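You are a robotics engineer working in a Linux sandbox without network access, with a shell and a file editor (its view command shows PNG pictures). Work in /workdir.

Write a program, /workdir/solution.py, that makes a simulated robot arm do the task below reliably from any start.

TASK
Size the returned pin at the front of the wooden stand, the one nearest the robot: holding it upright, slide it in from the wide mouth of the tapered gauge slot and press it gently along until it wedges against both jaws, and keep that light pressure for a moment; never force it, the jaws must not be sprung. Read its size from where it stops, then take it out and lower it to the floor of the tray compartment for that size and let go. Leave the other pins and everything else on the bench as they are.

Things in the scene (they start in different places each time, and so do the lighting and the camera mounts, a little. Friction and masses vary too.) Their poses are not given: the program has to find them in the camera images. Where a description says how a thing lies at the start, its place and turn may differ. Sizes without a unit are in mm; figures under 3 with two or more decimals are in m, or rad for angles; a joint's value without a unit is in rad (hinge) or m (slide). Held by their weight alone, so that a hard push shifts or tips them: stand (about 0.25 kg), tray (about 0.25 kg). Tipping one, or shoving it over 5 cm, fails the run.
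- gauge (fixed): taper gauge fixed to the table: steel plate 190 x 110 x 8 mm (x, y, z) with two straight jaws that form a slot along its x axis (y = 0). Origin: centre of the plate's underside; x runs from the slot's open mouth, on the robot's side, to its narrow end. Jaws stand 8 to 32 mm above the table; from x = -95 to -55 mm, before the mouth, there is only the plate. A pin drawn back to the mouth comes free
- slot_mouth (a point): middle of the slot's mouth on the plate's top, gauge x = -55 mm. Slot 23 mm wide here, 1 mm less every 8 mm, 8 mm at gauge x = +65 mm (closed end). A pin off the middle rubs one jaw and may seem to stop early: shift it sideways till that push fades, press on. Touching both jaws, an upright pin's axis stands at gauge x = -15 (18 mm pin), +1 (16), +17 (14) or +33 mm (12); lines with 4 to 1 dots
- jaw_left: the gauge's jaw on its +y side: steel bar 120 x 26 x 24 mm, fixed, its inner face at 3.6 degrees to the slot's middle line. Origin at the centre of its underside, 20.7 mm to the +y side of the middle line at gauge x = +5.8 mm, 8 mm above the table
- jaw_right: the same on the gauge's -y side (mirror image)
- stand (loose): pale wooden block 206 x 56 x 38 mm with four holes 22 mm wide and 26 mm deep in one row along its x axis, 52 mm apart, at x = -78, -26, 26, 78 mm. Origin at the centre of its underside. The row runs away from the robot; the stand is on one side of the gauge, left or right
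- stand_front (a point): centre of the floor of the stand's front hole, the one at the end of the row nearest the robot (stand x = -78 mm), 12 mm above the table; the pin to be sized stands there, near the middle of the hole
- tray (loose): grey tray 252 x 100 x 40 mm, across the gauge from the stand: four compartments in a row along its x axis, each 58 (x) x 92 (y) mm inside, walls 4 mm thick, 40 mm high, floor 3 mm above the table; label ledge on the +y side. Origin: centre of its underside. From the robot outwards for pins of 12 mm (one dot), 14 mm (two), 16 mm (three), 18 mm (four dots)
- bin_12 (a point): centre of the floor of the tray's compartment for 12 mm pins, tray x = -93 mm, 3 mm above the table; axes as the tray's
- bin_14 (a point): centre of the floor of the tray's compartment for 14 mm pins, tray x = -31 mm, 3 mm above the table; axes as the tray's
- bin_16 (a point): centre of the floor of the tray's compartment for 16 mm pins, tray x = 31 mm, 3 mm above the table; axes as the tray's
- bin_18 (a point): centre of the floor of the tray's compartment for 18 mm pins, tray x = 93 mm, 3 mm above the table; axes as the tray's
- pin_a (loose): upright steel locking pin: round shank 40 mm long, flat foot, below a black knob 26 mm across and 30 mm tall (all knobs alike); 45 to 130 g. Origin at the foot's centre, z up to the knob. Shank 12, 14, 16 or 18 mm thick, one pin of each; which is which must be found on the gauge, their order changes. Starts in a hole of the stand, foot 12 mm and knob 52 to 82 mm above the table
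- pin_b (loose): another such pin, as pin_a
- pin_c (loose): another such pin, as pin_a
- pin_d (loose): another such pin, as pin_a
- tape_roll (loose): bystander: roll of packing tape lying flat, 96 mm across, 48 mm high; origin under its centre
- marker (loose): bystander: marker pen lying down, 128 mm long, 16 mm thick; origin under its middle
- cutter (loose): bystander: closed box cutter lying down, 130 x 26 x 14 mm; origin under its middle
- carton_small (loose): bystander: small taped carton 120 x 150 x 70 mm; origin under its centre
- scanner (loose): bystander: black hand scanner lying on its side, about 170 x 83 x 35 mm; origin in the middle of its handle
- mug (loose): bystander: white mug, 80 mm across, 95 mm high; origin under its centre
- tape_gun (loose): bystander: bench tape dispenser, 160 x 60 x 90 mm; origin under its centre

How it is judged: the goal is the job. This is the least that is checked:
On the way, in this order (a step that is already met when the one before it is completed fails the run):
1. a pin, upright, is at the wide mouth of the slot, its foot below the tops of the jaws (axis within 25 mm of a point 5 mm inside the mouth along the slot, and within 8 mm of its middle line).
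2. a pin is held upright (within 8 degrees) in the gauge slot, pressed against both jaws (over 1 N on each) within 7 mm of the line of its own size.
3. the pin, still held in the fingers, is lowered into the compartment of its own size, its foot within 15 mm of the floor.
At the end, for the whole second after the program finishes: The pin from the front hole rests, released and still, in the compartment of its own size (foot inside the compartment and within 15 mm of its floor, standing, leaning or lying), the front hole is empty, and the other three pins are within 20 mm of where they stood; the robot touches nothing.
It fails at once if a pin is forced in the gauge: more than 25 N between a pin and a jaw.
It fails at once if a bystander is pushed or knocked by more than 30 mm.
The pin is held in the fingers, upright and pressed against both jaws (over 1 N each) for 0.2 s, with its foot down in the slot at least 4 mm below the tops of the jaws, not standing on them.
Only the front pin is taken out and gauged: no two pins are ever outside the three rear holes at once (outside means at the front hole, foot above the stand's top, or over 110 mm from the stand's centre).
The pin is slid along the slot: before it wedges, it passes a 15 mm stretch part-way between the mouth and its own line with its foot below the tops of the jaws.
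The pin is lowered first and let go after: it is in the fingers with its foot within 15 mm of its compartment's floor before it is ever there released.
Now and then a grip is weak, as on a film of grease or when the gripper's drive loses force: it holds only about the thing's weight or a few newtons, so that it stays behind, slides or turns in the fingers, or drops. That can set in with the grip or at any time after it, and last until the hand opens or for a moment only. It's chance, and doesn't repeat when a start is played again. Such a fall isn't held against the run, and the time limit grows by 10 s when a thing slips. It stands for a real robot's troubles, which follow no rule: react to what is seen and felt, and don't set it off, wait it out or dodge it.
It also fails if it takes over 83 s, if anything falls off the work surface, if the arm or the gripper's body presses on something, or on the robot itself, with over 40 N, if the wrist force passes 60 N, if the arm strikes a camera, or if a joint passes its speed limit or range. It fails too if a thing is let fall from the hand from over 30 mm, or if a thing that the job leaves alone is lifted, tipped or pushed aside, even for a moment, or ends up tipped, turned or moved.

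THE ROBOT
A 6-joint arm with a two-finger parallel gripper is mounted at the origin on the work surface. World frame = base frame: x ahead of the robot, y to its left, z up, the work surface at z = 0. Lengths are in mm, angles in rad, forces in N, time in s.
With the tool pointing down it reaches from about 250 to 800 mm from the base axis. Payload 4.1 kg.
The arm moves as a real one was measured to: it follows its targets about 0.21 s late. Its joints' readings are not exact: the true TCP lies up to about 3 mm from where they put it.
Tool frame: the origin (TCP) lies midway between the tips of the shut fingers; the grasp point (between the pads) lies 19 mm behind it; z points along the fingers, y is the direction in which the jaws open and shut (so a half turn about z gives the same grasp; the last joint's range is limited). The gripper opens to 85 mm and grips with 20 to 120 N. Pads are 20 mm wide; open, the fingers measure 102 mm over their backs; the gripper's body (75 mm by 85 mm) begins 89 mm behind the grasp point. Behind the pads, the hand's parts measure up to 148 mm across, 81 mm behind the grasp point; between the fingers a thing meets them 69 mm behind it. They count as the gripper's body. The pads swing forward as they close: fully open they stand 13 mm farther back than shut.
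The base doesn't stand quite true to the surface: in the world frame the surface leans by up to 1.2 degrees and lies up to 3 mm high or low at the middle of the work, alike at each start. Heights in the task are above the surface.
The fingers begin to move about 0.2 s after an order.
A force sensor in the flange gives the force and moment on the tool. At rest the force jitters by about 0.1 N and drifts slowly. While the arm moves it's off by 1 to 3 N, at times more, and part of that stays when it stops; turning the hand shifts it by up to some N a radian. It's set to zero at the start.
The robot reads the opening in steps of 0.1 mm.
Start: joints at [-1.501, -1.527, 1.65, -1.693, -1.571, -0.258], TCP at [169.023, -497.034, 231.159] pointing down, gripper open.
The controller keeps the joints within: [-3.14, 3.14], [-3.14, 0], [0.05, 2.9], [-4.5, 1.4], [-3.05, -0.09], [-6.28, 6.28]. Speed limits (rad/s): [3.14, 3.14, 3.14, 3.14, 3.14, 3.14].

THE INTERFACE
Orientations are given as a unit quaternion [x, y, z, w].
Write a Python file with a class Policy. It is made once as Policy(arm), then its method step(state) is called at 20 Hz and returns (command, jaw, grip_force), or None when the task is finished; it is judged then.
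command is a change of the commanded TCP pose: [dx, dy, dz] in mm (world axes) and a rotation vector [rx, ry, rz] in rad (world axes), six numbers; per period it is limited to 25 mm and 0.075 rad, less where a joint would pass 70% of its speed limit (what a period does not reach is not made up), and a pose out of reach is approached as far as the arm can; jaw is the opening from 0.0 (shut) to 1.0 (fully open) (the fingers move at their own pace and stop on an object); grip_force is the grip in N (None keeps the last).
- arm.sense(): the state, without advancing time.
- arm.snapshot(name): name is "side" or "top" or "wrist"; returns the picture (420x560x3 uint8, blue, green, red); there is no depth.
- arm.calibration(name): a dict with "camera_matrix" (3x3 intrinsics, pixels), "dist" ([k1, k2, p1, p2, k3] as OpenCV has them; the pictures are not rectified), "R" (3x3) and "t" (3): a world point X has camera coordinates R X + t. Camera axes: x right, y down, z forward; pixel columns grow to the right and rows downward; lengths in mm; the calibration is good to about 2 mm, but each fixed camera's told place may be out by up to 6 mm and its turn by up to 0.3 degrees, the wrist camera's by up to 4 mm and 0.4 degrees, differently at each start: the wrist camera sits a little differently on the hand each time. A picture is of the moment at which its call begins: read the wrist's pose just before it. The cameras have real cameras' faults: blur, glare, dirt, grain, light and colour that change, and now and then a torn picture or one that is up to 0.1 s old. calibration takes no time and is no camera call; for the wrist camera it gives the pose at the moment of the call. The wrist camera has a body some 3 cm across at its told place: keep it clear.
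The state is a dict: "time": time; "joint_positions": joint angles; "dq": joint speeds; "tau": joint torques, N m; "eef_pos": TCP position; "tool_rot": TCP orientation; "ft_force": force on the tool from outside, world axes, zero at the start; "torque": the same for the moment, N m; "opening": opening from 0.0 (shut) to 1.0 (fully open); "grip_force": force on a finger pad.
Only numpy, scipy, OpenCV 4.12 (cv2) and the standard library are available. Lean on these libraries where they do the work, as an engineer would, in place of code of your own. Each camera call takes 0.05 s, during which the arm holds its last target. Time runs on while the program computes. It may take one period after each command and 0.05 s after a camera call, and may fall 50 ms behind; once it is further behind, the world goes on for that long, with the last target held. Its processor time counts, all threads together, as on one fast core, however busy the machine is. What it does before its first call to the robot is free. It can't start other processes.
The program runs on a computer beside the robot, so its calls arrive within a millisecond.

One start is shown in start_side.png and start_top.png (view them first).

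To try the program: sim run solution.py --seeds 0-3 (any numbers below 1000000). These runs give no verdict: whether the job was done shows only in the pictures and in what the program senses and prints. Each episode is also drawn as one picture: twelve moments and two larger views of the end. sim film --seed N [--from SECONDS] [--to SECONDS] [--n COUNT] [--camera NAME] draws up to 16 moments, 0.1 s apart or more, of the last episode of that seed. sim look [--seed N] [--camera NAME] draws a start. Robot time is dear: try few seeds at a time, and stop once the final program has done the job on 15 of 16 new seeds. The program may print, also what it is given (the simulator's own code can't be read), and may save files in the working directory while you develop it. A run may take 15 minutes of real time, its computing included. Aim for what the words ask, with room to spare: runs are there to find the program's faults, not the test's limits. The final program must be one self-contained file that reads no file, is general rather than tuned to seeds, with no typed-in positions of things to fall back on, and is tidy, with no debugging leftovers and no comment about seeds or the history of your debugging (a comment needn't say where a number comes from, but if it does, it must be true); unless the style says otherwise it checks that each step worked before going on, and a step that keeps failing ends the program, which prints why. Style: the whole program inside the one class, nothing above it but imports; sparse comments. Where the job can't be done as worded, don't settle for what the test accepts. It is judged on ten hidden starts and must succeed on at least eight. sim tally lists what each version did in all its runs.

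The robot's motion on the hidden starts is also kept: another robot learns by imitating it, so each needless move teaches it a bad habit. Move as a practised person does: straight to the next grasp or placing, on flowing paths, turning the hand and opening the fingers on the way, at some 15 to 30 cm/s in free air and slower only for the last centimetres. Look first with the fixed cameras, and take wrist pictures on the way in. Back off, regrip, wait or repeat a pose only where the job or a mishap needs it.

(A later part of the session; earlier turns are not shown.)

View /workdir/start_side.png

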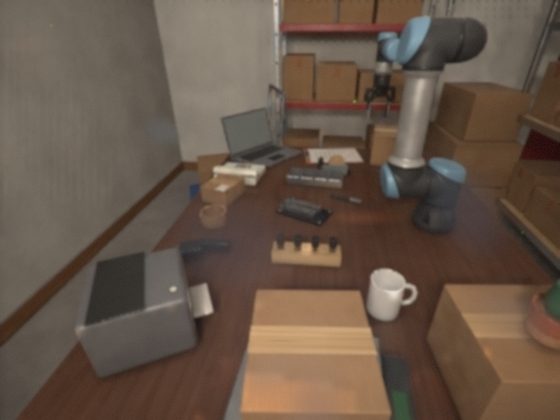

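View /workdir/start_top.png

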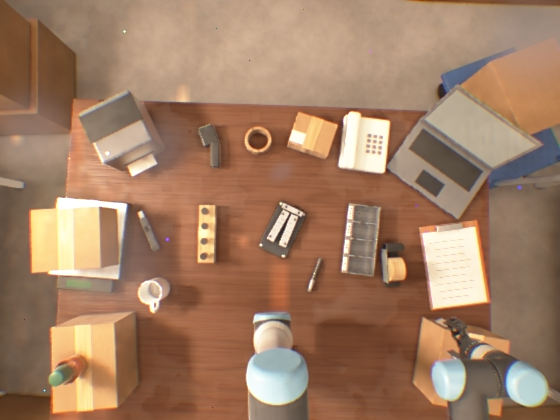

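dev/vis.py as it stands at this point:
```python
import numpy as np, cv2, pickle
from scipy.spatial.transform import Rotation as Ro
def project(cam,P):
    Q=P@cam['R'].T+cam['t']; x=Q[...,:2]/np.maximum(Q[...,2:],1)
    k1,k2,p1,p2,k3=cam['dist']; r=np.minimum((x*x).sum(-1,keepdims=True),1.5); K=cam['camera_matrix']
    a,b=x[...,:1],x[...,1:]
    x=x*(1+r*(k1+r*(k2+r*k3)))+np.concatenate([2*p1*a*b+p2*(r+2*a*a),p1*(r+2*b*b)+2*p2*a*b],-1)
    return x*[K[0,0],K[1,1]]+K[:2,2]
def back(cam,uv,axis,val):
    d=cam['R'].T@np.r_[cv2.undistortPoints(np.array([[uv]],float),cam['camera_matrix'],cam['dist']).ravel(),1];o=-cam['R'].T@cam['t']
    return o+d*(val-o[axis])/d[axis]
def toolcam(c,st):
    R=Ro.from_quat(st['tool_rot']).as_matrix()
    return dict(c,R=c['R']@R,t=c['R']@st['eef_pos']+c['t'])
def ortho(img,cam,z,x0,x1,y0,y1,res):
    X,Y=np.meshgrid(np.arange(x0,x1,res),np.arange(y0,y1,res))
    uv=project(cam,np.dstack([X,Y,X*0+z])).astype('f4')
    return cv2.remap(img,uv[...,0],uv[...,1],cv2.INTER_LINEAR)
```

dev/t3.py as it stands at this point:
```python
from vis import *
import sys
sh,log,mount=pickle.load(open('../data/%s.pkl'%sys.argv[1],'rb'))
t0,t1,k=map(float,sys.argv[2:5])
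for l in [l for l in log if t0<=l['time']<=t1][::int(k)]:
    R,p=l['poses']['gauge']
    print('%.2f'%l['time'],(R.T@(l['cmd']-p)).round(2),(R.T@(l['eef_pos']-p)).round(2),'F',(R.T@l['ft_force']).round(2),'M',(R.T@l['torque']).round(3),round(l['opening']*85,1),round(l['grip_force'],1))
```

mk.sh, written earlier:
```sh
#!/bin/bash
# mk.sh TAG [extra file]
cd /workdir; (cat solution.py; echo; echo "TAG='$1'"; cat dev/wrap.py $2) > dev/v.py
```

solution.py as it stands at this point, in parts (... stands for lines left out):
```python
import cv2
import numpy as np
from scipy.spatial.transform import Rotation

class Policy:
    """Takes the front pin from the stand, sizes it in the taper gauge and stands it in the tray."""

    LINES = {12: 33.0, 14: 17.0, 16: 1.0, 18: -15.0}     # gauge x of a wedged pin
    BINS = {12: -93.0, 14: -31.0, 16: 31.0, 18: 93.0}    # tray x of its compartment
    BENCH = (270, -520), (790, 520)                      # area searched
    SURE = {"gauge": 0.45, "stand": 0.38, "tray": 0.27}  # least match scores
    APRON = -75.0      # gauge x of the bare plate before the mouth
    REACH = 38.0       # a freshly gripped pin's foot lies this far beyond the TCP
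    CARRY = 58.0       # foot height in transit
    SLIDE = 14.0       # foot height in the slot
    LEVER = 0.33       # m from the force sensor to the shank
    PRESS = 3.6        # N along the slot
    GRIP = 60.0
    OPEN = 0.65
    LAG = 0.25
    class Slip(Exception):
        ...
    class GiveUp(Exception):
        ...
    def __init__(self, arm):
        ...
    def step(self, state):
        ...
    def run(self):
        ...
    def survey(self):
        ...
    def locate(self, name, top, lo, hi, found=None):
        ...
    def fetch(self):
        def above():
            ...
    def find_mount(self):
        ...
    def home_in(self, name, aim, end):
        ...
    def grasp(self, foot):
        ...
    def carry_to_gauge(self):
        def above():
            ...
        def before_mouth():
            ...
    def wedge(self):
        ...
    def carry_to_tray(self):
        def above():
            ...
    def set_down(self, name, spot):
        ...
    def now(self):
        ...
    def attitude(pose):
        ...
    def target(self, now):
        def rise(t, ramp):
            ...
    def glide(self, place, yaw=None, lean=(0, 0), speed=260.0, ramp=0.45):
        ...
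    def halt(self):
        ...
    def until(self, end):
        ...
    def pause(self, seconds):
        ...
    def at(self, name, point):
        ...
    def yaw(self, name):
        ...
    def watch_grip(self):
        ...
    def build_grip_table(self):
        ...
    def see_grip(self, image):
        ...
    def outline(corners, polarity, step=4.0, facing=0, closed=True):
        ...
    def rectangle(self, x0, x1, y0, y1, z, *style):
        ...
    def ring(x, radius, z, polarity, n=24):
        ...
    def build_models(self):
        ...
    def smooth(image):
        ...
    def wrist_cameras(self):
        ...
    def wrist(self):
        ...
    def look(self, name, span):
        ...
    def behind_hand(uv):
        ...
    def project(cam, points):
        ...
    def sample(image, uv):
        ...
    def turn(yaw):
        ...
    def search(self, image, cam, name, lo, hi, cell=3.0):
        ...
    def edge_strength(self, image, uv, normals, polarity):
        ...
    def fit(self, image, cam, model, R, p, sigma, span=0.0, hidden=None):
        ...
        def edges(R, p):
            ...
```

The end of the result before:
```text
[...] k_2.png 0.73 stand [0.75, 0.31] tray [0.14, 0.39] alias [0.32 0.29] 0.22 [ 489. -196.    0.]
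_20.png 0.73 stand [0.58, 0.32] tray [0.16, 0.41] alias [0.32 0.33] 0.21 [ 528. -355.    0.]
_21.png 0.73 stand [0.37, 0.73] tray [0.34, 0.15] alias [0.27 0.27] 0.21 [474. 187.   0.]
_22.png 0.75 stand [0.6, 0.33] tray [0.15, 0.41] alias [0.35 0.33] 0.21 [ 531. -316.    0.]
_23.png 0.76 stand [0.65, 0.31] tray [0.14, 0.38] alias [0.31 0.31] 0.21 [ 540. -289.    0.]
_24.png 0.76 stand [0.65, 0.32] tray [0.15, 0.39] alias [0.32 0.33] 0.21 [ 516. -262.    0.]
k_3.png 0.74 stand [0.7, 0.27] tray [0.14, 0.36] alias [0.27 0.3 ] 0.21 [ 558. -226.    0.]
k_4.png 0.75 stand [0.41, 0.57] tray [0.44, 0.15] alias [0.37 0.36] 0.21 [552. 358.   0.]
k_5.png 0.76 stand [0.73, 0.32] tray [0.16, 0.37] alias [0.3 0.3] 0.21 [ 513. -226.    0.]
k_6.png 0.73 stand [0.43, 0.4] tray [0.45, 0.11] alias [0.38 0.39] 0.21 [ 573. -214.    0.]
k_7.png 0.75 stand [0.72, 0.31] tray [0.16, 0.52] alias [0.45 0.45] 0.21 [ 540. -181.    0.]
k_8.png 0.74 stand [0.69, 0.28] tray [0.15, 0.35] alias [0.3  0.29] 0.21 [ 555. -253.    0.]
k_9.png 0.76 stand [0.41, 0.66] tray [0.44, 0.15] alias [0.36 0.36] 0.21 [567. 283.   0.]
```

```bash
cd /workdir; sed -i 's/"stand": 0.38/"stand": 0.47/' solution.py; dev/mk.sh b; sim run dev/v.py --seeds 10-13
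```

```text
seed 10: ran (17.84 s, 0.24 s of it while the program computed)
  peaks (forces smoothed over 0.04 s; joint_speed as a share of its limit): {'wrist_N': 10.95, 'joint_speed': 0.34}
  printed:
    gauge 0 0.76 [573. -17.   0.]
    stand 0 0.69 [ 498. -235.    0.]
    tray 0 0.44 [504.         254.35536717   0.        ]
    pads [(0.79, [-1.6, -2.1, -0.1]), (0.77, [-1.0, -2.6, -0.3]), (0.75, [-0.9, -2.6, -0.2]), (0.75, [-0.9, -2.7, -0.1]), (0.75, [-0.9, -2.6, -0.1])]
    1.59 stand 0.43 [498.5, -233.3, -2.2] [ 6.2 -0.2  0.3]
    1.74 stand 0.59 [497.2, -234.6, -0.6] [6.4 0.1 0.7]
    1.89 stand 0.59 [497.0, -234.1, -0.9] [6.4 0.2 1. ]
    2.04 stand 0.67 [497.3, -235.6, 0.8] [5.9 0.1 0.5]
    2.19 knob 0.8 [ 420.8 -244.2   11.6]
    2.34 knob 0.95 [ 421.2 -244.    11.6]
    2.49 knob 0.78 [ 421.1 -244.1   11.6]
    2.64 knob 0.7 [ 421.2 -243.9   11.6]
    2.79 knob 0.95 [ 420.9 -244.    11.6]
    2.94 knob 0.95 [ 421.  -243.9   11.6]
    3.64 grip [-0.75  3.    0.1 ] 0.72 0.053
    3.94 grip [1.5  0.   0.24] 0.69 0.036
    4.24 grip [-3.  6.  0.] 0.7 0.004
    4.54 grip [-3.  6.  0.] 0.72 0.007
    4.79 grip [-2.25  4.5   0.  ] 0.71 0.007
    4.79 gauge 0.84 [573.4, -14.0, 0.9] [-20.1  -0.2   0.3]
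    4.94 grip [-2.25  4.5   0.  ] 0.7 0.01
    4.94 gauge 0.93 [573.4, -13.8, 0.5] [-20.2  -0.2   0.2]
    5.09 grip [-2.25  4.5   0.  ] 0.7 0.019
    5.09 gauge 0.56 [577.7, -5.8, -0.2] [-21.3  -0.2   0.2]
    5.24 grip [-2.25  4.5   0.  ] 0.7 0.021
    5.24 gauge 0.85 [573.2, -13.5, -0.2] [-20.1  -0.2   0.3]
    5.39 grip [-2.25  4.5   0.  ] 0.66 0.025
    5.39 gauge 0.98 [573.1, -13.4, -0.3] [-20.2  -0.1   0.3]
    5.54 grip [-2.25  4.5   0.  ] 0.65 0.027
    5.54 gauge 0.98 [573.1, -13.5, -0.8] [-20.2  -0.1   0.4]
    5.69 grip [-2.25  4.5   0.  ] 0.62 0.037
    5.69 gauge 0.82 [573.2, -13.3, -2.3] [-20.9  -0.3   0.3]
    5.84 grip [-2.25  4.5   0.  ] 0.63 0.039
    5.84 gauge 0.98 [573.0, -13.6, -1.2] [-20.1  -0.1   0.5]
    6.14 grip [-2.25  4.5   0.  ] 0.66 0.033
    6.44 grip [-2.25  4.5   0.  ] 0.67 0.028
    6.74 grip [-2.25  4.5   0.  ] 0.67 0.023
    7.04 grip [-2.25  4.5   0.  ] 0.68 0.021
    7.34 grip [-2.25  4.5   0.  ] 0.7 0.015
    7.64 grip [-2.25  4.5   0.  ] 0.71 0.008
    7.94 grip [-2.25  4.5   0.  ] 0.69 0.005
    8.24 grip [-2.25  4.5   0.  ] 0.68 0.006
    8.54 grip [-2.25  4.5   0.  ] 0.68 0.007
    8.84 grip [-2.25  4.5   0.  ] 0.68 0.008
    9.14 grip [-2.25  4.5   0.  ] 0.67 0.009
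    9.44 grip [-3.  6.  0.] 0.68 0.013
    9.74 grip [-3.  6.  0.] 0.69 0.016
    10.04 grip [-3.  6.  0.] 0.69 0.014
    10.34 grip [-3.  6.  0.] 0.68 0.013
    10.64 grip [-3.  6.  0.] 0.69 0.017
    10.94 grip [-2.25  4.5   0.  ] 0.68 0.005
    11.24 grip [-2.25  4.5   0.  ] 0.68 0.003
    The pin wedged at gauge x = 4.2 mm: size 16 mm
    11.54 grip [-2.25  4.5   0.  ] 0.68 0.002
    12.14 grip [-2.25  4.5   0.  ] 0.68 0.018
    12.44 grip [-2.25  4.5   0.  ] 0.7 0.021
    12.74 grip [-2.25  4.5   0.  ] 0.74 0.018
    12.99 grip [-2.25  4.5   0.  ] 0.73 0.021
    12.99 tray 0.87 [500.9, 252.4, 3.7] [-2.6  0.1  0.2]
    13.14 grip [-2.25  4.5   0.  ] 0.72 0.023
    13.14 tray 0.89 [500.8, 252.6, 4.0] [-2.7  0.2  0.2]
    13.29 grip [-2.25  4.5   0.  ] 0.7 0.024
    13.29 tray 0.69 [500.7, 251.8, 5.0] [-2.5  0.2 -0. ]
    13.59 grip [-2.25  4.5   0.  ] 0.75 0.025
    13.89 grip [-2.25  4.5   0.  ] 0.78 0.02
    14.19 grip [-2.25  4.5   0.  ] 0.77 0.018
    14.49 grip [-2.25  4.5   0.  ] 0.76 0.022
    14.79 grip [-2.25  4.5   0.  ] 0.74 0.022
    15.09 grip [-2.25  4.5   0.  ] 0.73 0.025
    15.09 touch 1.1128811928131341
    log b_176384
seed 11: ran (23.94 s, 0.24 s of it while the program computed)
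  peaks (forces smoothed over 0.04 s; joint_speed as a share of its limit): {'wrist_N': 15.05, 'joint_speed': 0.34}
  printed:
    gauge 0 0.74 [555.  85.   0.]
    stand 0 0.39 [510.        367.2264904   0.       ]
    stand 1 0.34 [510.        364.2264904   0.       ]
    stand 2 0.71 [513.        370.2264904   0.       ]
    tray 0 0.53 [ 561. -172.    0.]
    pads [(0.74, [-1.7, 1.3, -2.0]), (0.73, [-1.6, 1.4, -2.0]), (0.73, [-1.7, 1.3, -2.0]), (0.71, [-1.6, 1.3, -2.2]), (0.69, [-1.7, 1.3, -2.1])]
    5.29 stand 0.9 [514.6, 371.1, 4.3] [-6.5  0.   0.3]
    5.44 stand 0.86 [514.7, 371.3, 5.5] [-6.4  0.   0.2]
    5.59 stand 0.88 [514.5, 371.3, 5.1] [-6.4  0.1  0.1]
    5.74 knob 0.9 [437.7 379.1  17.1]
    5.89 knob 0.88 [437.6 379.2  17.1]
    6.04 knob 0.9 [437.7 379.2  17.1]
    6.19 knob 0.93 [437.8 379.3  17.1]
    6.34 knob 0.93 [437.9 379.3  17.1]
    6.49 knob 0.95 [438.  379.4  17.1]
    7.19 grip [-2.25  3.   -0.07] 0.72 0.072
    7.49 grip [-2.25  3.   -0.07] 0.69 0.014
    8.34 grip [-3.    4.5  -0.03] 0.73 0.005
    8.34 gauge 0.86 [559.3, 84.5, -0.7] [-27.   -0.   -0.1]
    8.49 grip [-3.    4.5  -0.03] 0.74 0.009
    8.49 gauge 0.75 [559.1, 84.7, -1.1] [-27.    0.   -0.2]
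    8.64 grip [-3.    4.5  -0.03] 0.72 0.014
    8.64 gauge 0.66 [559.2, 85.4, -0.2] [-27.1  -0.1  -0.2]
    8.79 gauge 0.55 [559.1, 86.1, 1.1] [-27.2  -0.1  -0.2]
    8.94 grip [-3.    4.5  -0.03] 0.69 0.007
    8.94 gauge 0.89 [559.1, 86.1, 1.2] [-27.2  -0.2  -0.1]
    9.09 grip [-3.    4.5  -0.03] 0.7 0.009
    9.09 gauge 0.95 [559.0, 86.0, -0.5] [-27.1  -0.    0. ]
    9.24 grip [-3.    4.5  -0.03] 0.7 0.009
    9.24 gauge 0.96 [558.8, 86.0, -0.9] [-27.1  -0.    0. ]
    9.39 grip [-3.    4.5  -0.03] 0.69 0.013
    9.39 gauge 0.97 [558.9, 86.1, -1.0] [-27.1  -0.    0. ]
    9.69 grip [-3.    4.5  -0.03] 0.71 0.016
    9.99 grip [-3.    4.5  -0.03] 0.71 0.016
    10.29 grip [-3.    4.5  -0.03] 0.71 0.01
    10.59 grip [-3.    4.5  -0.03] 0.71 0.004
    10.89 grip [-3.    4.5  -0.03] 0.71 0.004
    11.19 grip [-3.    4.5  -0.03] 0.73 0.005
    11.79 grip [-2.25  4.5  -0.03] 0.7 0.004
    12.09 grip [-2.25  4.5  -0.03] 0.7 0.02
    12.39 grip [-2.25  4.5  -0.03] 0.7 0.023
    12.69 grip [-2.25  4.5  -0.03] 0.69 0.02
    12.99 grip [-2.25  4.5  -0.03] 0.7 0.018
    13.29 grip [-2.25  4.5  -0.03] 0.71 0.012
    14.79 grip [-3.    4.5  -0.03] 0.75 0.005
    15.09 grip [-3.    4.5  -0.03] 0.76 0.009
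    15.39 grip [-3.    4.5  -0.03] 0.75 0.006
    15.69 grip [-3.    4.5  -0.03] 0.75 0.004
    16.29 grip [-3.    4.5  -0.03] 0.75 0.004
    16.59 grip [-3.    4.5  -0.03] 0.74 0.004
    16.89 grip [-3.    4.5  -0.03] 0.73 0.003
    17.19 grip [-3.    6.   -0.03] 0.73 0.004
    The pin wedged at gauge x = 36.3 mm: size 12 mm
    17.49 grip [-3.    6.   -0.03] 0.73 0.014
    18.09 grip [-3.    6.   -0.03] 0.74 0.013
    18.39 grip [-3.    6.   -0.03] 0.75 0.024
    18.69 grip [-3.    4.5  -0.03] 0.71 0.003
    18.99 grip [-3.    4.5  -0.03] 0.71 0.017
    19.04 grip [-3.    4.5  -0.03] 0.71 0.018
    19.04 tray 0.58 [563.6, -168.3, 1.6] [0.6 0.2 0.1]
    19.19 grip [-3.    4.5  -0.03] 0.69 0.019
    19.19 tray 0.96 [563.6, -173.2, -1.6] [0.2 0.2 0.3]
    19.34 grip [-3.    4.5  -0.03] 0.67 0.032
    19.34 tray 0.88 [563.8, -173.5, -1.8] [0.2 0.1 0.2]
    19.64 grip [-3.    4.5  -0.03] 0.69 0.014
    19.94 grip [-3.    4.5  -0.03] 0.74 0.016
    20.24 grip [-3.    4.5  -0.03] 0.77 0.016
    20.54 grip [-3.    4.5  -0.03] 0.78 0.016
    20.84 grip [-3.    4.5  -0.03] 0.77 0.018
    21.14 grip [-3.    4.5  -0.03] 0.76 0.028
    21.19 touch 0.8267430475784394
    log b_180555
seed 12: ran (17.95 s, 0.25 s of it while the program computed)
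  peaks (forces smoothed over 0.04 s; joint_speed as a share of its limit): {'wrist_N': 10.33, 'joint_speed': 0.27}
  printed:
    gauge 0 0.74 [549.  97.   0.]
    stand 0 0.69 [ 540. -178.    0.]
    tray 0 0.54 [513.         320.17629644   0.        ]
    pads [(0.7, [2.7, -0.5, -0.7]), (0.67, [2.7, -0.6, -0.3]), (0.67, [2.7, -0.6, -0.3]), (0.66, [2.7, -0.6, -0.3]), (0.64, [2.8, -0.6, -0.4])]
    1.70 stand 0.51 [541.7, -180.1, 0.4] [-6.4 -0.   0.3]
    1.85 stand 0.56 [541.1, -182.0, 3.4] [-6.7  0.   0.6]
    2.00 stand 0.64 [540.9, -182.4, 3.9] [-6.8 -0.   0.7]
    2.15 stand 0.81 [540.7, -182.3, 4.3] [-6.6  0.1  0.5]
    2.30 knob 0.88 [ 463.1 -174.5   15.9]
    2.45 knob 0.85 [ 463.5 -174.1   15.9]
    2.60 knob 0.68 [ 464.2 -174.1   15.9]
    2.75 knob 0.9 [ 463.4 -174.2   15.9]
    2.90 knob 0.82 [ 463.4 -174.2   15.9]
    3.05 knob 0.78 [ 463.5 -174.1   15.9]
    3.75 grip [-1.5   1.5  -0.07] 0.68 0.014
    4.35 grip [-3.   4.5  0. ] 0.73 0.003
    4.95 grip [-3.   4.5  0. ] 0.72 0.004
    5.00 gauge 0.86 [546.1, 96.2, 5.9] [-18.5   0.1   0.3]
    5.15 gauge 0.89 [545.8, 96.6, 5.0] [-18.5   0.3   0.2]
    5.30 gauge 0.79 [545.3, 96.1, 6.2] [-18.4   0.5   0.1]
    5.45 gauge 0.88 [545.5, 96.1, 5.5] [-18.5  -0.2   0.2]
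    5.60 gauge 0.9 [545.4, 96.1, 5.2] [-18.5  -0.2   0.2]
    5.75 gauge 0.91 [545.3, 96.0, 5.0] [-18.4  -0.2   0.3]
    5.90 gauge 0.91 [545.2, 96.0, 4.5] [-18.4  -0.2   0.3]
    6.05 gauge 0.92 [545.2, 95.9, 4.6] [-18.4  -0.1   0.3]
    9.65 grip [-2.25  4.5   0.  ] 0.72 0.004
    9.95 grip [-2.25  4.5   0.  ] 0.72 0.003
    10.25 grip [-2.25  4.5   0.  ] 0.72 0.003
    11.45 grip [-3.   4.5  0. ] 0.72 0.005
    The pin wedged at gauge x = 4.3 mm: size 16 mm
    11.75 grip [-3.   4.5  0. ] 0.71 0.002
    12.05 grip [-2.25  4.5   0.  ] 0.7 0.0
    12.90 tray 0.97 [506.9, 316.2, 8.5] [ 0.6 -0.1  0.3]
    13.05 tray 0.98 [506.7, 315.9, 8.9] [0.6 0.  0.2]
    13.20 tray 0.94 [506.4, 316.0, 8.7] [0.5 0.1 0.1]
    13.35 tray 0.91 [506.2, 315.9, 8.7] [0.5 0.1 0.1]
    14.55 grip [-3.  6.  0.] 0.75 0.015
    14.85 grip [-3.  6.  0.] 0.72 0.022
    15.15 grip [-3.  6.  0.] 0.73 0.017
    15.20 touch 0.8234509130853596
    log b_177062
seed 13: ran (16.39 s, 0.24 s of it while the program computed)
  peaks (forces smoothed over 0.04 s; joint_speed as a share of its limit): {'wrist_N': 9.44, 'joint_speed': 0.22}
  printed:
    gauge 0 0.75 [594.  19.   0.]
    stand 0 0.69 [ 552. -247.    0.]
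    tray 0 0.35 [504.         282.50719056   0.        ]
    pads [(0.59, [0.7, 2.4, -1.1]), (0.59, [0.7, 2.4, -1.1]), (0.59, [0.8, 2.4, -1.0]), (0.57, [0.7, 2.4, -1.3]), (0.57, [0.9, 2.3, -0.7])]
    1.54 stand 0.5 [548.3, -248.5, -0.1] [-8.4 -0.2  0.1]
    1.69 stand 0.58 [547.7, -249.0, 1.1] [-8.4 -0.1  0.2]
    1.84 stand 0.68 [547.6, -249.0, 1.4] [-8.3 -0.1  0.5]
    1.99 stand 0.77 [547.6, -248.7, 2.1] [-8.3 -0.   0.3]
    2.14 knob 0.93 [ 476.7 -232.    13.2]
    2.29 knob 0.97 [ 470.7 -237.5   13.3]
    2.44 knob 0.97 [ 470.6 -237.4   13.3]
    2.59 knob 1.0 [ 470.6 -237.2   13.3]
    2.74 knob 0.88 [ 470.6 -237.2   13.3]
    2.89 knob 0.9 [ 470.5 -237.2   13.3]
    3.59 grip [ 3.   -1.5   0.21] 0.75 0.116
    3.89 grip [0.   1.5  0.31] 0.7 0.036
    4.19 grip [-3.   4.5  0. ] 0.72 0.007
    4.49 grip [-3.    4.5   0.03] 0.73 0.006
    4.79 grip [-3.    4.5   0.03] 0.72 0.013
    4.84 grip [-3.    4.5   0.03] 0.72 0.014
    4.84 gauge 0.72 [589.0, 16.8, 3.0] [-13.7  -0.1   0.3]
    4.99 grip [-3.    6.    0.03] 0.73 0.017
    4.99 gauge 0.97 [589.0, 17.0, 2.8] [-13.7  -0.1   0. ]
    5.14 grip [-3.    6.    0.03] 0.73 0.014
    5.14 gauge 0.76 [588.8, 16.5, 4.3] [-13.6  -0.3   0.4]
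    5.29 grip [-3.    4.5   0.03] 0.73 0.022
    5.29 gauge 0.64 [588.7, 17.0, 4.3] [-13.6  -0.2   0.2]
    5.44 grip [-3.    4.5   0.03] 0.76 0.018
    5.44 gauge 0.93 [588.5, 16.9, 3.7] [-13.7  -0.2   0.2]
    5.59 grip [-3.    4.5   0.03] 0.76 0.017
    5.59 gauge 0.98 [588.5, 16.8, 3.1] [-13.7  -0.1   0.2]
    5.74 grip [-3.    4.5   0.03] 0.72 0.011
    5.74 gauge 0.97 [588.4, 16.8, 2.6] [-13.7  -0.1   0.2]
    5.89 grip [-3.    4.5   0.03] 0.68 0.011
    5.89 gauge 0.98 [588.4, 16.8, 2.5] [-13.7  -0.2   0.2]
    6.19 grip [-3.    4.5   0.03] 0.69 0.019
    6.49 grip [-3.    4.5   0.03] 0.7 0.019
    6.79 grip [-3.    4.5   0.03] 0.73 0.016
    7.09 grip [-3.    4.5   0.03] 0.75 0.015
    7.39 grip [-3.    4.5   0.03] 0.75 0.021
    7.69 grip [-3.    4.5   0.03] 0.75 0.023
    7.99 grip [-3.    4.5   0.03] 0.75 0.024
    8.29 grip [-3.    4.5   0.03] 0.75 0.029
    8.59 grip [-3.    4.5   0.03] 0.74 0.033
    8.89 grip [-3.    4.5   0.03] 0.74 0.031
    9.19 grip [-3.    4.5   0.03] 0.75 0.034
    9.49 grip [-3.    4.5   0.03] 0.73 0.025
    9.79 grip [-3.    4.5   0.03] 0.72 0.015
    The pin wedged at gauge x = -12.2 mm: size 18 mm
    10.09 grip [-3.    4.5   0.03] 0.72 0.013
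    10.39 grip [-3.    4.5   0.03] 0.74 0.027
    10.69 grip [-3.    4.5   0.03] 0.75 0.035
    10.99 grip [-3.    4.5   0.03] 0.78 0.025
    11.29 grip [-3.    4.5   0.03] 0.77 0.021
    11.54 grip [-3.    4.5   0.03] 0.76 0.018
    11.54 tray 0.98 [496.4, 278.7, 5.5] [ 5.4 -0.   0.1]
    11.69 grip [-3.    4.5   0.03] 0.75 0.017
    11.69 tray 1.0 [495.8, 287.4, 6.0] [ 6.1 -0.   0.1]
    11.84 grip [-2.25  4.5   0.03] 0.73 0.009
    11.84 tray 0.94 [496.2, 278.6, 6.2] [ 5.4 -0.   0.1]
    12.14 grip [-2.25  4.5   0.03] 0.76 0.01
    12.44 grip [-2.25  4.5   0.03] 0.78 0.012
    12.74 grip [-2.25  4.5   0.03] 0.77 0.019
    13.04 grip [-2.25  4.5   0.03] 0.73 0.011
    13.34 grip [-2.25  4.5   0.03] 0.71 0.005
    13.64 grip [-2.25  4.5   0.03] 0.7 0.008
    13.64 touch 1.1041976924062737
    log b_180590
seed 10 drawn, picture: /workdir/pics/film_9_10.png
seed 11 drawn, picture: /workdir/pics/film_9_11.png
seed 12 drawn, picture: /workdir/pics/film_9_12.png
seed 13 drawn, picture: /workdir/pics/film_9_13.png
4 run
```

```bash
cd /workdir/dev; cat > t5.py <<'E'
from vis import *
import sys,glob; sys.path.insert(0,'..')
from solution import Policy
P=Policy(None)
# row of strongest edge of each arc against prediction, averaged over held frames
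for f in sorted(glob.glob('../data/[ab]_*.pkl')):
    sh,log,m=pickle.load(open(f,'rb'))
    w=[s for s in sh if s[0]=='wrist' and s[1]['grip_force']>30][3:]
    hand=toolcam(w[0][2],w[0][1]);hand['t']=hand['t']+hand['R']@m
    an=np.linspace(-.7,.7,11);out=[]
    for r,z,a in [(12.7,70,0),(12.7,70,np.pi),(12.7,40,0),(7.5,0,0)]:
        ds=np.arange(-4,4.01,.25);sc=0
        pts=np.c_[r*np.cos(an+a),r*np.sin(an+a),P.REACH-z+0*an];uv=P.project(hand,pts[:,None]+ds[:,None]*np.array([1,0,0]))
        for s in w:
            e=P.edge_strength(P.smooth(s[3]),uv,np.c_[np.sin(an+a),-np.cos(an+a)],0*an);sc=sc+(e/(e+6)).mean(0)/len(w)
        out.append('%5.2f(%.2f/%.2f)'%(ds[sc.argmax()],sc.max(),np.median(sc)))
    print(f[8:],*out,np.median([s[1]['opening']*85 for s in w]).round(1))
E
python3 t5.py; python3 t3.py b_180590 5.8 11.6 2
cat > ik.py <<'E'
import numpy as np
from scipy.spatial.transform import Rotation as Ro
from scipy.optimize import least_squares
a=[0,-425,-392.2,0,0,0];d=[162.5,0,0,133.3,99.7,99.6];al=[np.pi/2,0,0,np.pi/2,-np.pi/2,0]
def fk(q):
    T=np.diag([-1.,-1,1,1]);o=[]
    for i in range(6):
        c,s,ca,sa=np.cos(q[i]),np.sin(q[i]),np.cos(al[i]),np.sin(al[i]);T=T@np.array([[c,-s*ca,s*sa,a[i]*c],[s,c*ca,-c*sa,a[i]*s],[0,sa,ca,d[i]],[0,0,0,1]]);o.append(T[:3,3])
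    return T,o
q0=np.array([-1.501,-1.527,1.65,-1.693,-1.571,-.258]);T,o=fk(q0);print(T.round(2));L=T[2,3]-231.16
X=T[:3,:3].T@Ro.from_euler('xz',(np.pi,-1.243)).as_matrix()
def go(q,p0,p1):
    for u in np.linspace(0,1,25):
        p=p0+(p1-p0)*u;A=Ro.from_rotvec((p[4],p[5],0))*Ro.from_euler('xz',(np.pi,p[3]))
        def f(q):
            T,_=fk(q);return np.r_[T[:3,3]+L*T[:3,2]-p[:3],200*(Ro.from_matrix(T[:3,:3]@X)*A.inv()).as_rotvec()]
        q=least_squares(f,q).x
    return q
P0=np.array([169,-497,231,-1.243,0,0])
for x in (410,570):
  for yaw in (-1.57,1.57):
    P1=np.array([x,0,63,yaw,0,0]);q=go(q0,P0,P1);th=-1.05
    P2=P1.copy();P2[4:]=-th*np.array([np.sin(yaw),-np.cos(yaw)]);q=go(q,P1,P2);print(x,yaw,q.round(2),[k.round().tolist() for k in fk(q)[1][2:]])
E
python3 ik.py
```

```text
a_177456.pkl -0.50(0.36/0.22) -0.25(0.68/0.29) -1.50(0.62/0.26) -3.50(0.61/0.17) 21.9
a_179332.pkl -0.50(0.60/0.26) -0.25(0.64/0.25) -2.00(0.62/0.26) -1.25(0.54/0.24) 21.9
b_176384.pkl -0.50(0.63/0.23)  0.75(0.69/0.26) -1.25(0.70/0.36) -0.75(0.71/0.26) 22.5
b_177062.pkl -1.75(0.74/0.26)  0.50(0.78/0.32) -1.50(0.70/0.41) -1.00(0.74/0.28) 22.1
b_180555.pkl -0.25(0.69/0.28)  0.75(0.74/0.33) -1.00(0.70/0.36) -3.25(0.67/0.31) 22.6
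b_180590.pkl -1.75(0.63/0.32)  0.25(0.87/0.32) -1.25(0.71/0.39)  0.25(0.70/0.28) 22.4
5.84 [-74.92   0.08  52.82] [-74.55  -0.28  74.75] F [ 2.92 -2.06  0.45] M [-0.003  0.019  0.083] 22.4 59.0
5.99 [-7.494e+01  3.000e-02  5.228e+01] [-7.488e+01 -3.000e-02  6.202e+01] F [ 3.17 -2.68  0.13] M [-0.001  0.018  0.082] 22.4 59.0
6.09 [-7.424e+01  1.000e-02  5.204e+01] [-7.497e+01  1.000e-02  5.685e+01] F [ 2.5  -2.27 -1.08] M [ 0.007 -0.     0.053] 22.4 59.0
6.24 [-71.09   0.    52.  ] [-7.477e+01 -1.000e-02  5.337e+01] F [ 2.39 -2.55  0.16] M [0.009 0.042 0.059] 22.4 59.0
6.34 [-68.55   0.    52.  ] [-7.383e+01 -4.000e-02  5.257e+01] F [ 3.   -2.29 -0.32] M [0.007 0.042 0.084] 22.4 59.0
6.44 [-64.55   0.    52.  ] [-7.203e+01 -2.000e-02  5.220e+01] F [ 3.37 -2.77  0.07] M [0.006 0.038 0.068] 22.4 59.0
6.59 [-62.09   0.    52.  ] [-6.887e+01 -1.000e-02  5.199e+01] F [ 2.87 -2.31 -0.9 ] M [0.016 0.03  0.069] 22.4 59.0
6.69 [-59.41   0.    52.  ] [-6.621e+01 -4.000e-02  5.197e+01] F [ 2.24 -2.73 -1.02] M [-0.003 -0.009  0.096] 22.4 59.0
6.84 [-55.46   0.    52.  ] [-6.234e+01 -6.000e-02  5.195e+01] F [ 3.1  -3.29 -0.44] M [ 0.006 -0.002  0.107] 22.4 59.0
6.94 [-52.96   0.    52.  ] [-5.986e+01 -3.000e-02  5.194e+01] F [ 2.38 -1.91 -1.02] M [0.009 0.004 0.051] 22.4 59.0
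7.04 [-49.31  -0.    52.  ] [-57.14  -0.    51.98] F [ 4.07 -3.59 -0.39] M [-0.007  0.031  0.11 ] 22.4 59.0
7.19 [-46.99  -0.    52.  ] [-5.359e+01 -4.000e-02  5.195e+01] F [ 2.82 -2.88 -0.55] M [-0.014  0.034  0.088] 22.4 59.0
7.29 [-44.39  -0.    52.  ] [-5.097e+01  1.000e-02  5.195e+01] F [ 2.82 -2.74 -0.54] M [ 0.007 -0.018  0.092] 22.4 59.0
7.44 [-4.053e+01 -1.000e-02  5.200e+01] [-47.27  -0.    51.92] F [ 3.21 -3.12 -0.6 ] M [0.007 0.022 0.085] 22.4 59.0
7.54 [-3.789e+01 -1.000e-02  5.200e+01] [-44.86  -0.    51.94] F [ 3.03 -2.85 -0.2 ] M [-0.013  0.038  0.086] 22.4 59.0
7.64 [-33.52  -0.    52.  ] [-4.214e+01  1.000e-02  5.196e+01] F [ 2.75 -3.21 -0.71] M [0.012 0.009 0.088] 22.4 59.0
7.79 [-31.23  -0.    52.  ] [-3.831e+01  2.000e-02  5.197e+01] F [ 2.62 -2.3  -0.42] M [-0.009  0.034  0.068] 22.4 59.0
7.89 [-28.95  -0.    52.  ] [-3.541e+01 -2.000e-02  5.193e+01] F [ 2.68 -2.82 -0.75] M [ 0.003 -0.009  0.08 ] 22.4 59.0
8.04 [-2.592e+01 -1.000e-02  5.200e+01] [-3.167e+01 -4.000e-02  5.190e+01] F [ 3.21 -2.95 -0.61] M [ 0.002 -0.016  0.072] 22.4 59.0
8.14 [-2.456e+01 -1.000e-02  5.200e+01] [-2.950e+01 -4.000e-02  5.194e+01] F [ 2.79 -3.05 -0.4 ] M [-0.016  0.008  0.074] 22.4 59.0
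8.24 [-2.25e+01 -1.00e-02  5.20e+01] [-27.37  -0.06  51.96] F [ 2.81 -2.72 -0.85] M [-0.001 -0.004  0.074] 22.4 59.0
8.39 [-2.122e+01 -1.000e-02  5.200e+01] [-2.502e+01 -1.000e-02  5.194e+01] F [ 3.45 -2.45 -0.56] M [0.001 0.018 0.097] 22.4 59.0
8.49 [-1.987e+01 -1.000e-02  5.200e+01] [-2.355e+01 -3.000e-02  5.190e+01] F [ 3.12 -2.8  -0.67] M [0.001 0.014 0.064] 22.4 59.0
8.64 [-1.781e+01 -1.000e-02  5.200e+01] [-2.144e+01 -4.000e-02  5.191e+01] F [ 3.19 -3.07 -0.69] M [ 0.008 -0.001  0.089] 22.4 59.0
8.74 [-1.656e+01 -1.000e-02  5.200e+01] [-2.016e+01 -1.000e-02  5.191e+01] F [ 3.14 -3.71 -0.04] M [-0.001  0.019  0.088] 22.4 59.0
8.84 [-1.458e+01 -1.000e-02  5.200e+01] [-1.876e+01 -2.000e-02  5.192e+01] F [ 2.46 -2.99 -0.26] M [-0.013  0.03   0.1  ] 22.4 59.0
8.99 [-1.325e+01 -1.000e-02  5.200e+01] [-1.685e+01 -4.000e-02  5.189e+01] F [ 2.96 -3.08 -0.8 ] M [ 0.007 -0.     0.084] 22.4 59.0
9.09 [-1.197e+01 -1.000e-02  5.200e+01] [-1.549e+01 -3.000e-02  5.193e+01] F [ 2.48 -2.44 -0.87] M [0.029 0.014 0.062] 22.4 59.0
9.24 [-1.104e+01  1.000e-02  5.200e+01] [-1.356e+01 -1.000e-02  5.190e+01] F [ 1.34 -2.72 -1.35] M [0.115 0.426 0.09 ] 22.4 59.0
9.34 [-1.122e+01  3.000e-02  5.200e+01] [-12.72   0.    51.77] F [-0.87 -3.42 -0.53] M [0.057 1.158 0.119] 22.4 59.0
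9.44 [-1.144e+01  2.000e-02  5.200e+01] [-1.225e+01  2.000e-02  5.166e+01] F [-1.98 -3.09  0.2 ] M [-0.006  1.549  0.097] 22.4 59.1
9.59 [-1.158e+01  2.000e-02  5.200e+01] [-1.202e+01  5.000e-02  5.169e+01] F [-2.43 -3.37  0.77] M [-0.046  1.727  0.083] 22.4 59.1
9.69 [-1.166e+01  1.000e-02  5.200e+01] [-1.205e+01  5.000e-02  5.170e+01] F [-1.99 -3.52  0.83] M [-0.029  1.634  0.099] 22.4 59.1
9.84 [-11.74   0.    52.  ] [-12.13   0.06  51.7 ] F [-0.96 -3.3   0.17] M [-0.     1.409  0.088] 22.4 59.1
9.94 [-11.82   0.    52.  ] [-1.216e+01  3.000e-02  5.171e+01] F [-0.66 -2.99 -0.07] M [0.014 1.302 0.083] 22.4 59.1
10.04 [-14.72   0.    52.  ] [-1.227e+01  4.000e-02  5.169e+01] F [-0.43 -3.29 -0.29] M [0.012 1.191 0.099] 22.4 59.1
10.19 [-19.25   0.    52.  ] [-1.258e+01 -3.000e-02  5.170e+01] F [ 2.44 -2.6  -2.56] M [0.134 0.174 0.085] 22.4 59.0
10.29 [-2.349e+01  1.000e-02  5.214e+01] [-1.415e+01  4.000e-02  5.188e+01] F [ 3.81 -1.72 -0.34] M [ 0.236 -0.263  0.067] 22.4 59.1
10.44 [-2.573e+01  3.000e-02  5.900e+01] [-1.941e+01 -1.000e-02  5.192e+01] F [ 2.83 -2.57 -0.5 ] M [0.011 0.043 0.067] 22.4 59.2
10.54 [-2.571e+01  7.000e-02  7.088e+01] [-2.236e+01 -2.000e-02  5.323e+01] F [ 2.76 -3.05 -0.62] M [-0.003  0.029  0.081] 22.4 59.2
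10.64 [-25.69   0.29  88.42] [-2.439e+01  2.000e-02  5.792e+01] F [ 3.57 -2.88 -1.31] M [0.011 0.03  0.088] 22.4 59.2
10.79 [-26.12   3.73  92.94] [-25.33   0.08  70.84] F [ 3.36 -3.36 -2.19] M [-0.007  0.006  0.101] 22.4 59.2
10.89 [-27.5   14.53  93.39] [-25.46   0.66  80.74] F [ 2.91 -3.31 -0.56] M [-0.064 -0.014  0.088] 22.4 59.2
11.04 [-31.45  45.44  93.29] [-26.27   6.69  89.66] F [ 2.36 -2.69 -0.7 ] M [-0.021  0.017  0.076] 22.4 59.2
11.14 [-34.73  71.08  93.2 ] [-27.56  17.27  91.79] F [ 3.86 -4.15 -1.08] M [-0.179 -0.005  0.096] 22.4 59.2
11.24 [-39.43 107.78  93.08] [-29.8   36.15  92.67] F [ 3.4  -3.31 -0.21] M [-0.094  0.01   0.088] 22.4 59.2
11.39 [-42.98 135.55  92.99] [-33.8   68.37  93.05] F [ 4.05 -4.15 -1.15] M [-0.201 -0.016  0.08 ] 22.4 59.2
11.49 [-47.68 172.25  92.87] [-36.79  93.66  93.1 ] F [ 2.63 -3.49 -1.64] M [-0.01  -0.009  0.119] 22.4 59.2
[[-9.5000e-01 -3.2000e-01 -0.0000e+00  1.6835e+02]
 [-3.2000e-01  9.5000e-01  0.0000e+00 -4.9693e+02]
 [-0.0000e+00  0.0000e+00 -1.0000e+00  4.3929e+02]
 [ 0.0000e+00  0.0000e+00  0.0000e+00  1.0000e+00]]
410 -1.57 [ 0.3  -1.25  2.14 -1.98 -2.55  2.13] [[365.0, 113.0, 262.0], [325.0, 241.0, 262.0], [410.0, 267.0, 216.0], [410.0, 180.0, 167.0]]
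410 1.57 [-0.85 -1.27  2.03 -1.42 -0.96 -2.73] [[270.0, -309.0, 296.0], [370.0, -221.0, 296.0], [410.0, -267.0, 216.0], [410.0, -180.0, 167.0]]
570 -1.57 [ 0.22 -0.99  1.73 -1.95 -2.58  2.  ] [[509.0, 116.0, 252.0], [479.0, 246.0, 252.0], [570.0, 267.0, 216.0], [570.0, 180.0, 167.0]]
570 1.57 [-0.65 -1.    1.63 -1.39 -0.81 -2.56] [[434.0, -331.0, 289.0], [515.0, -225.0, 289.0], [570.0, -267.0, 216.0], [570.0, -180.0, 167.0]]
```

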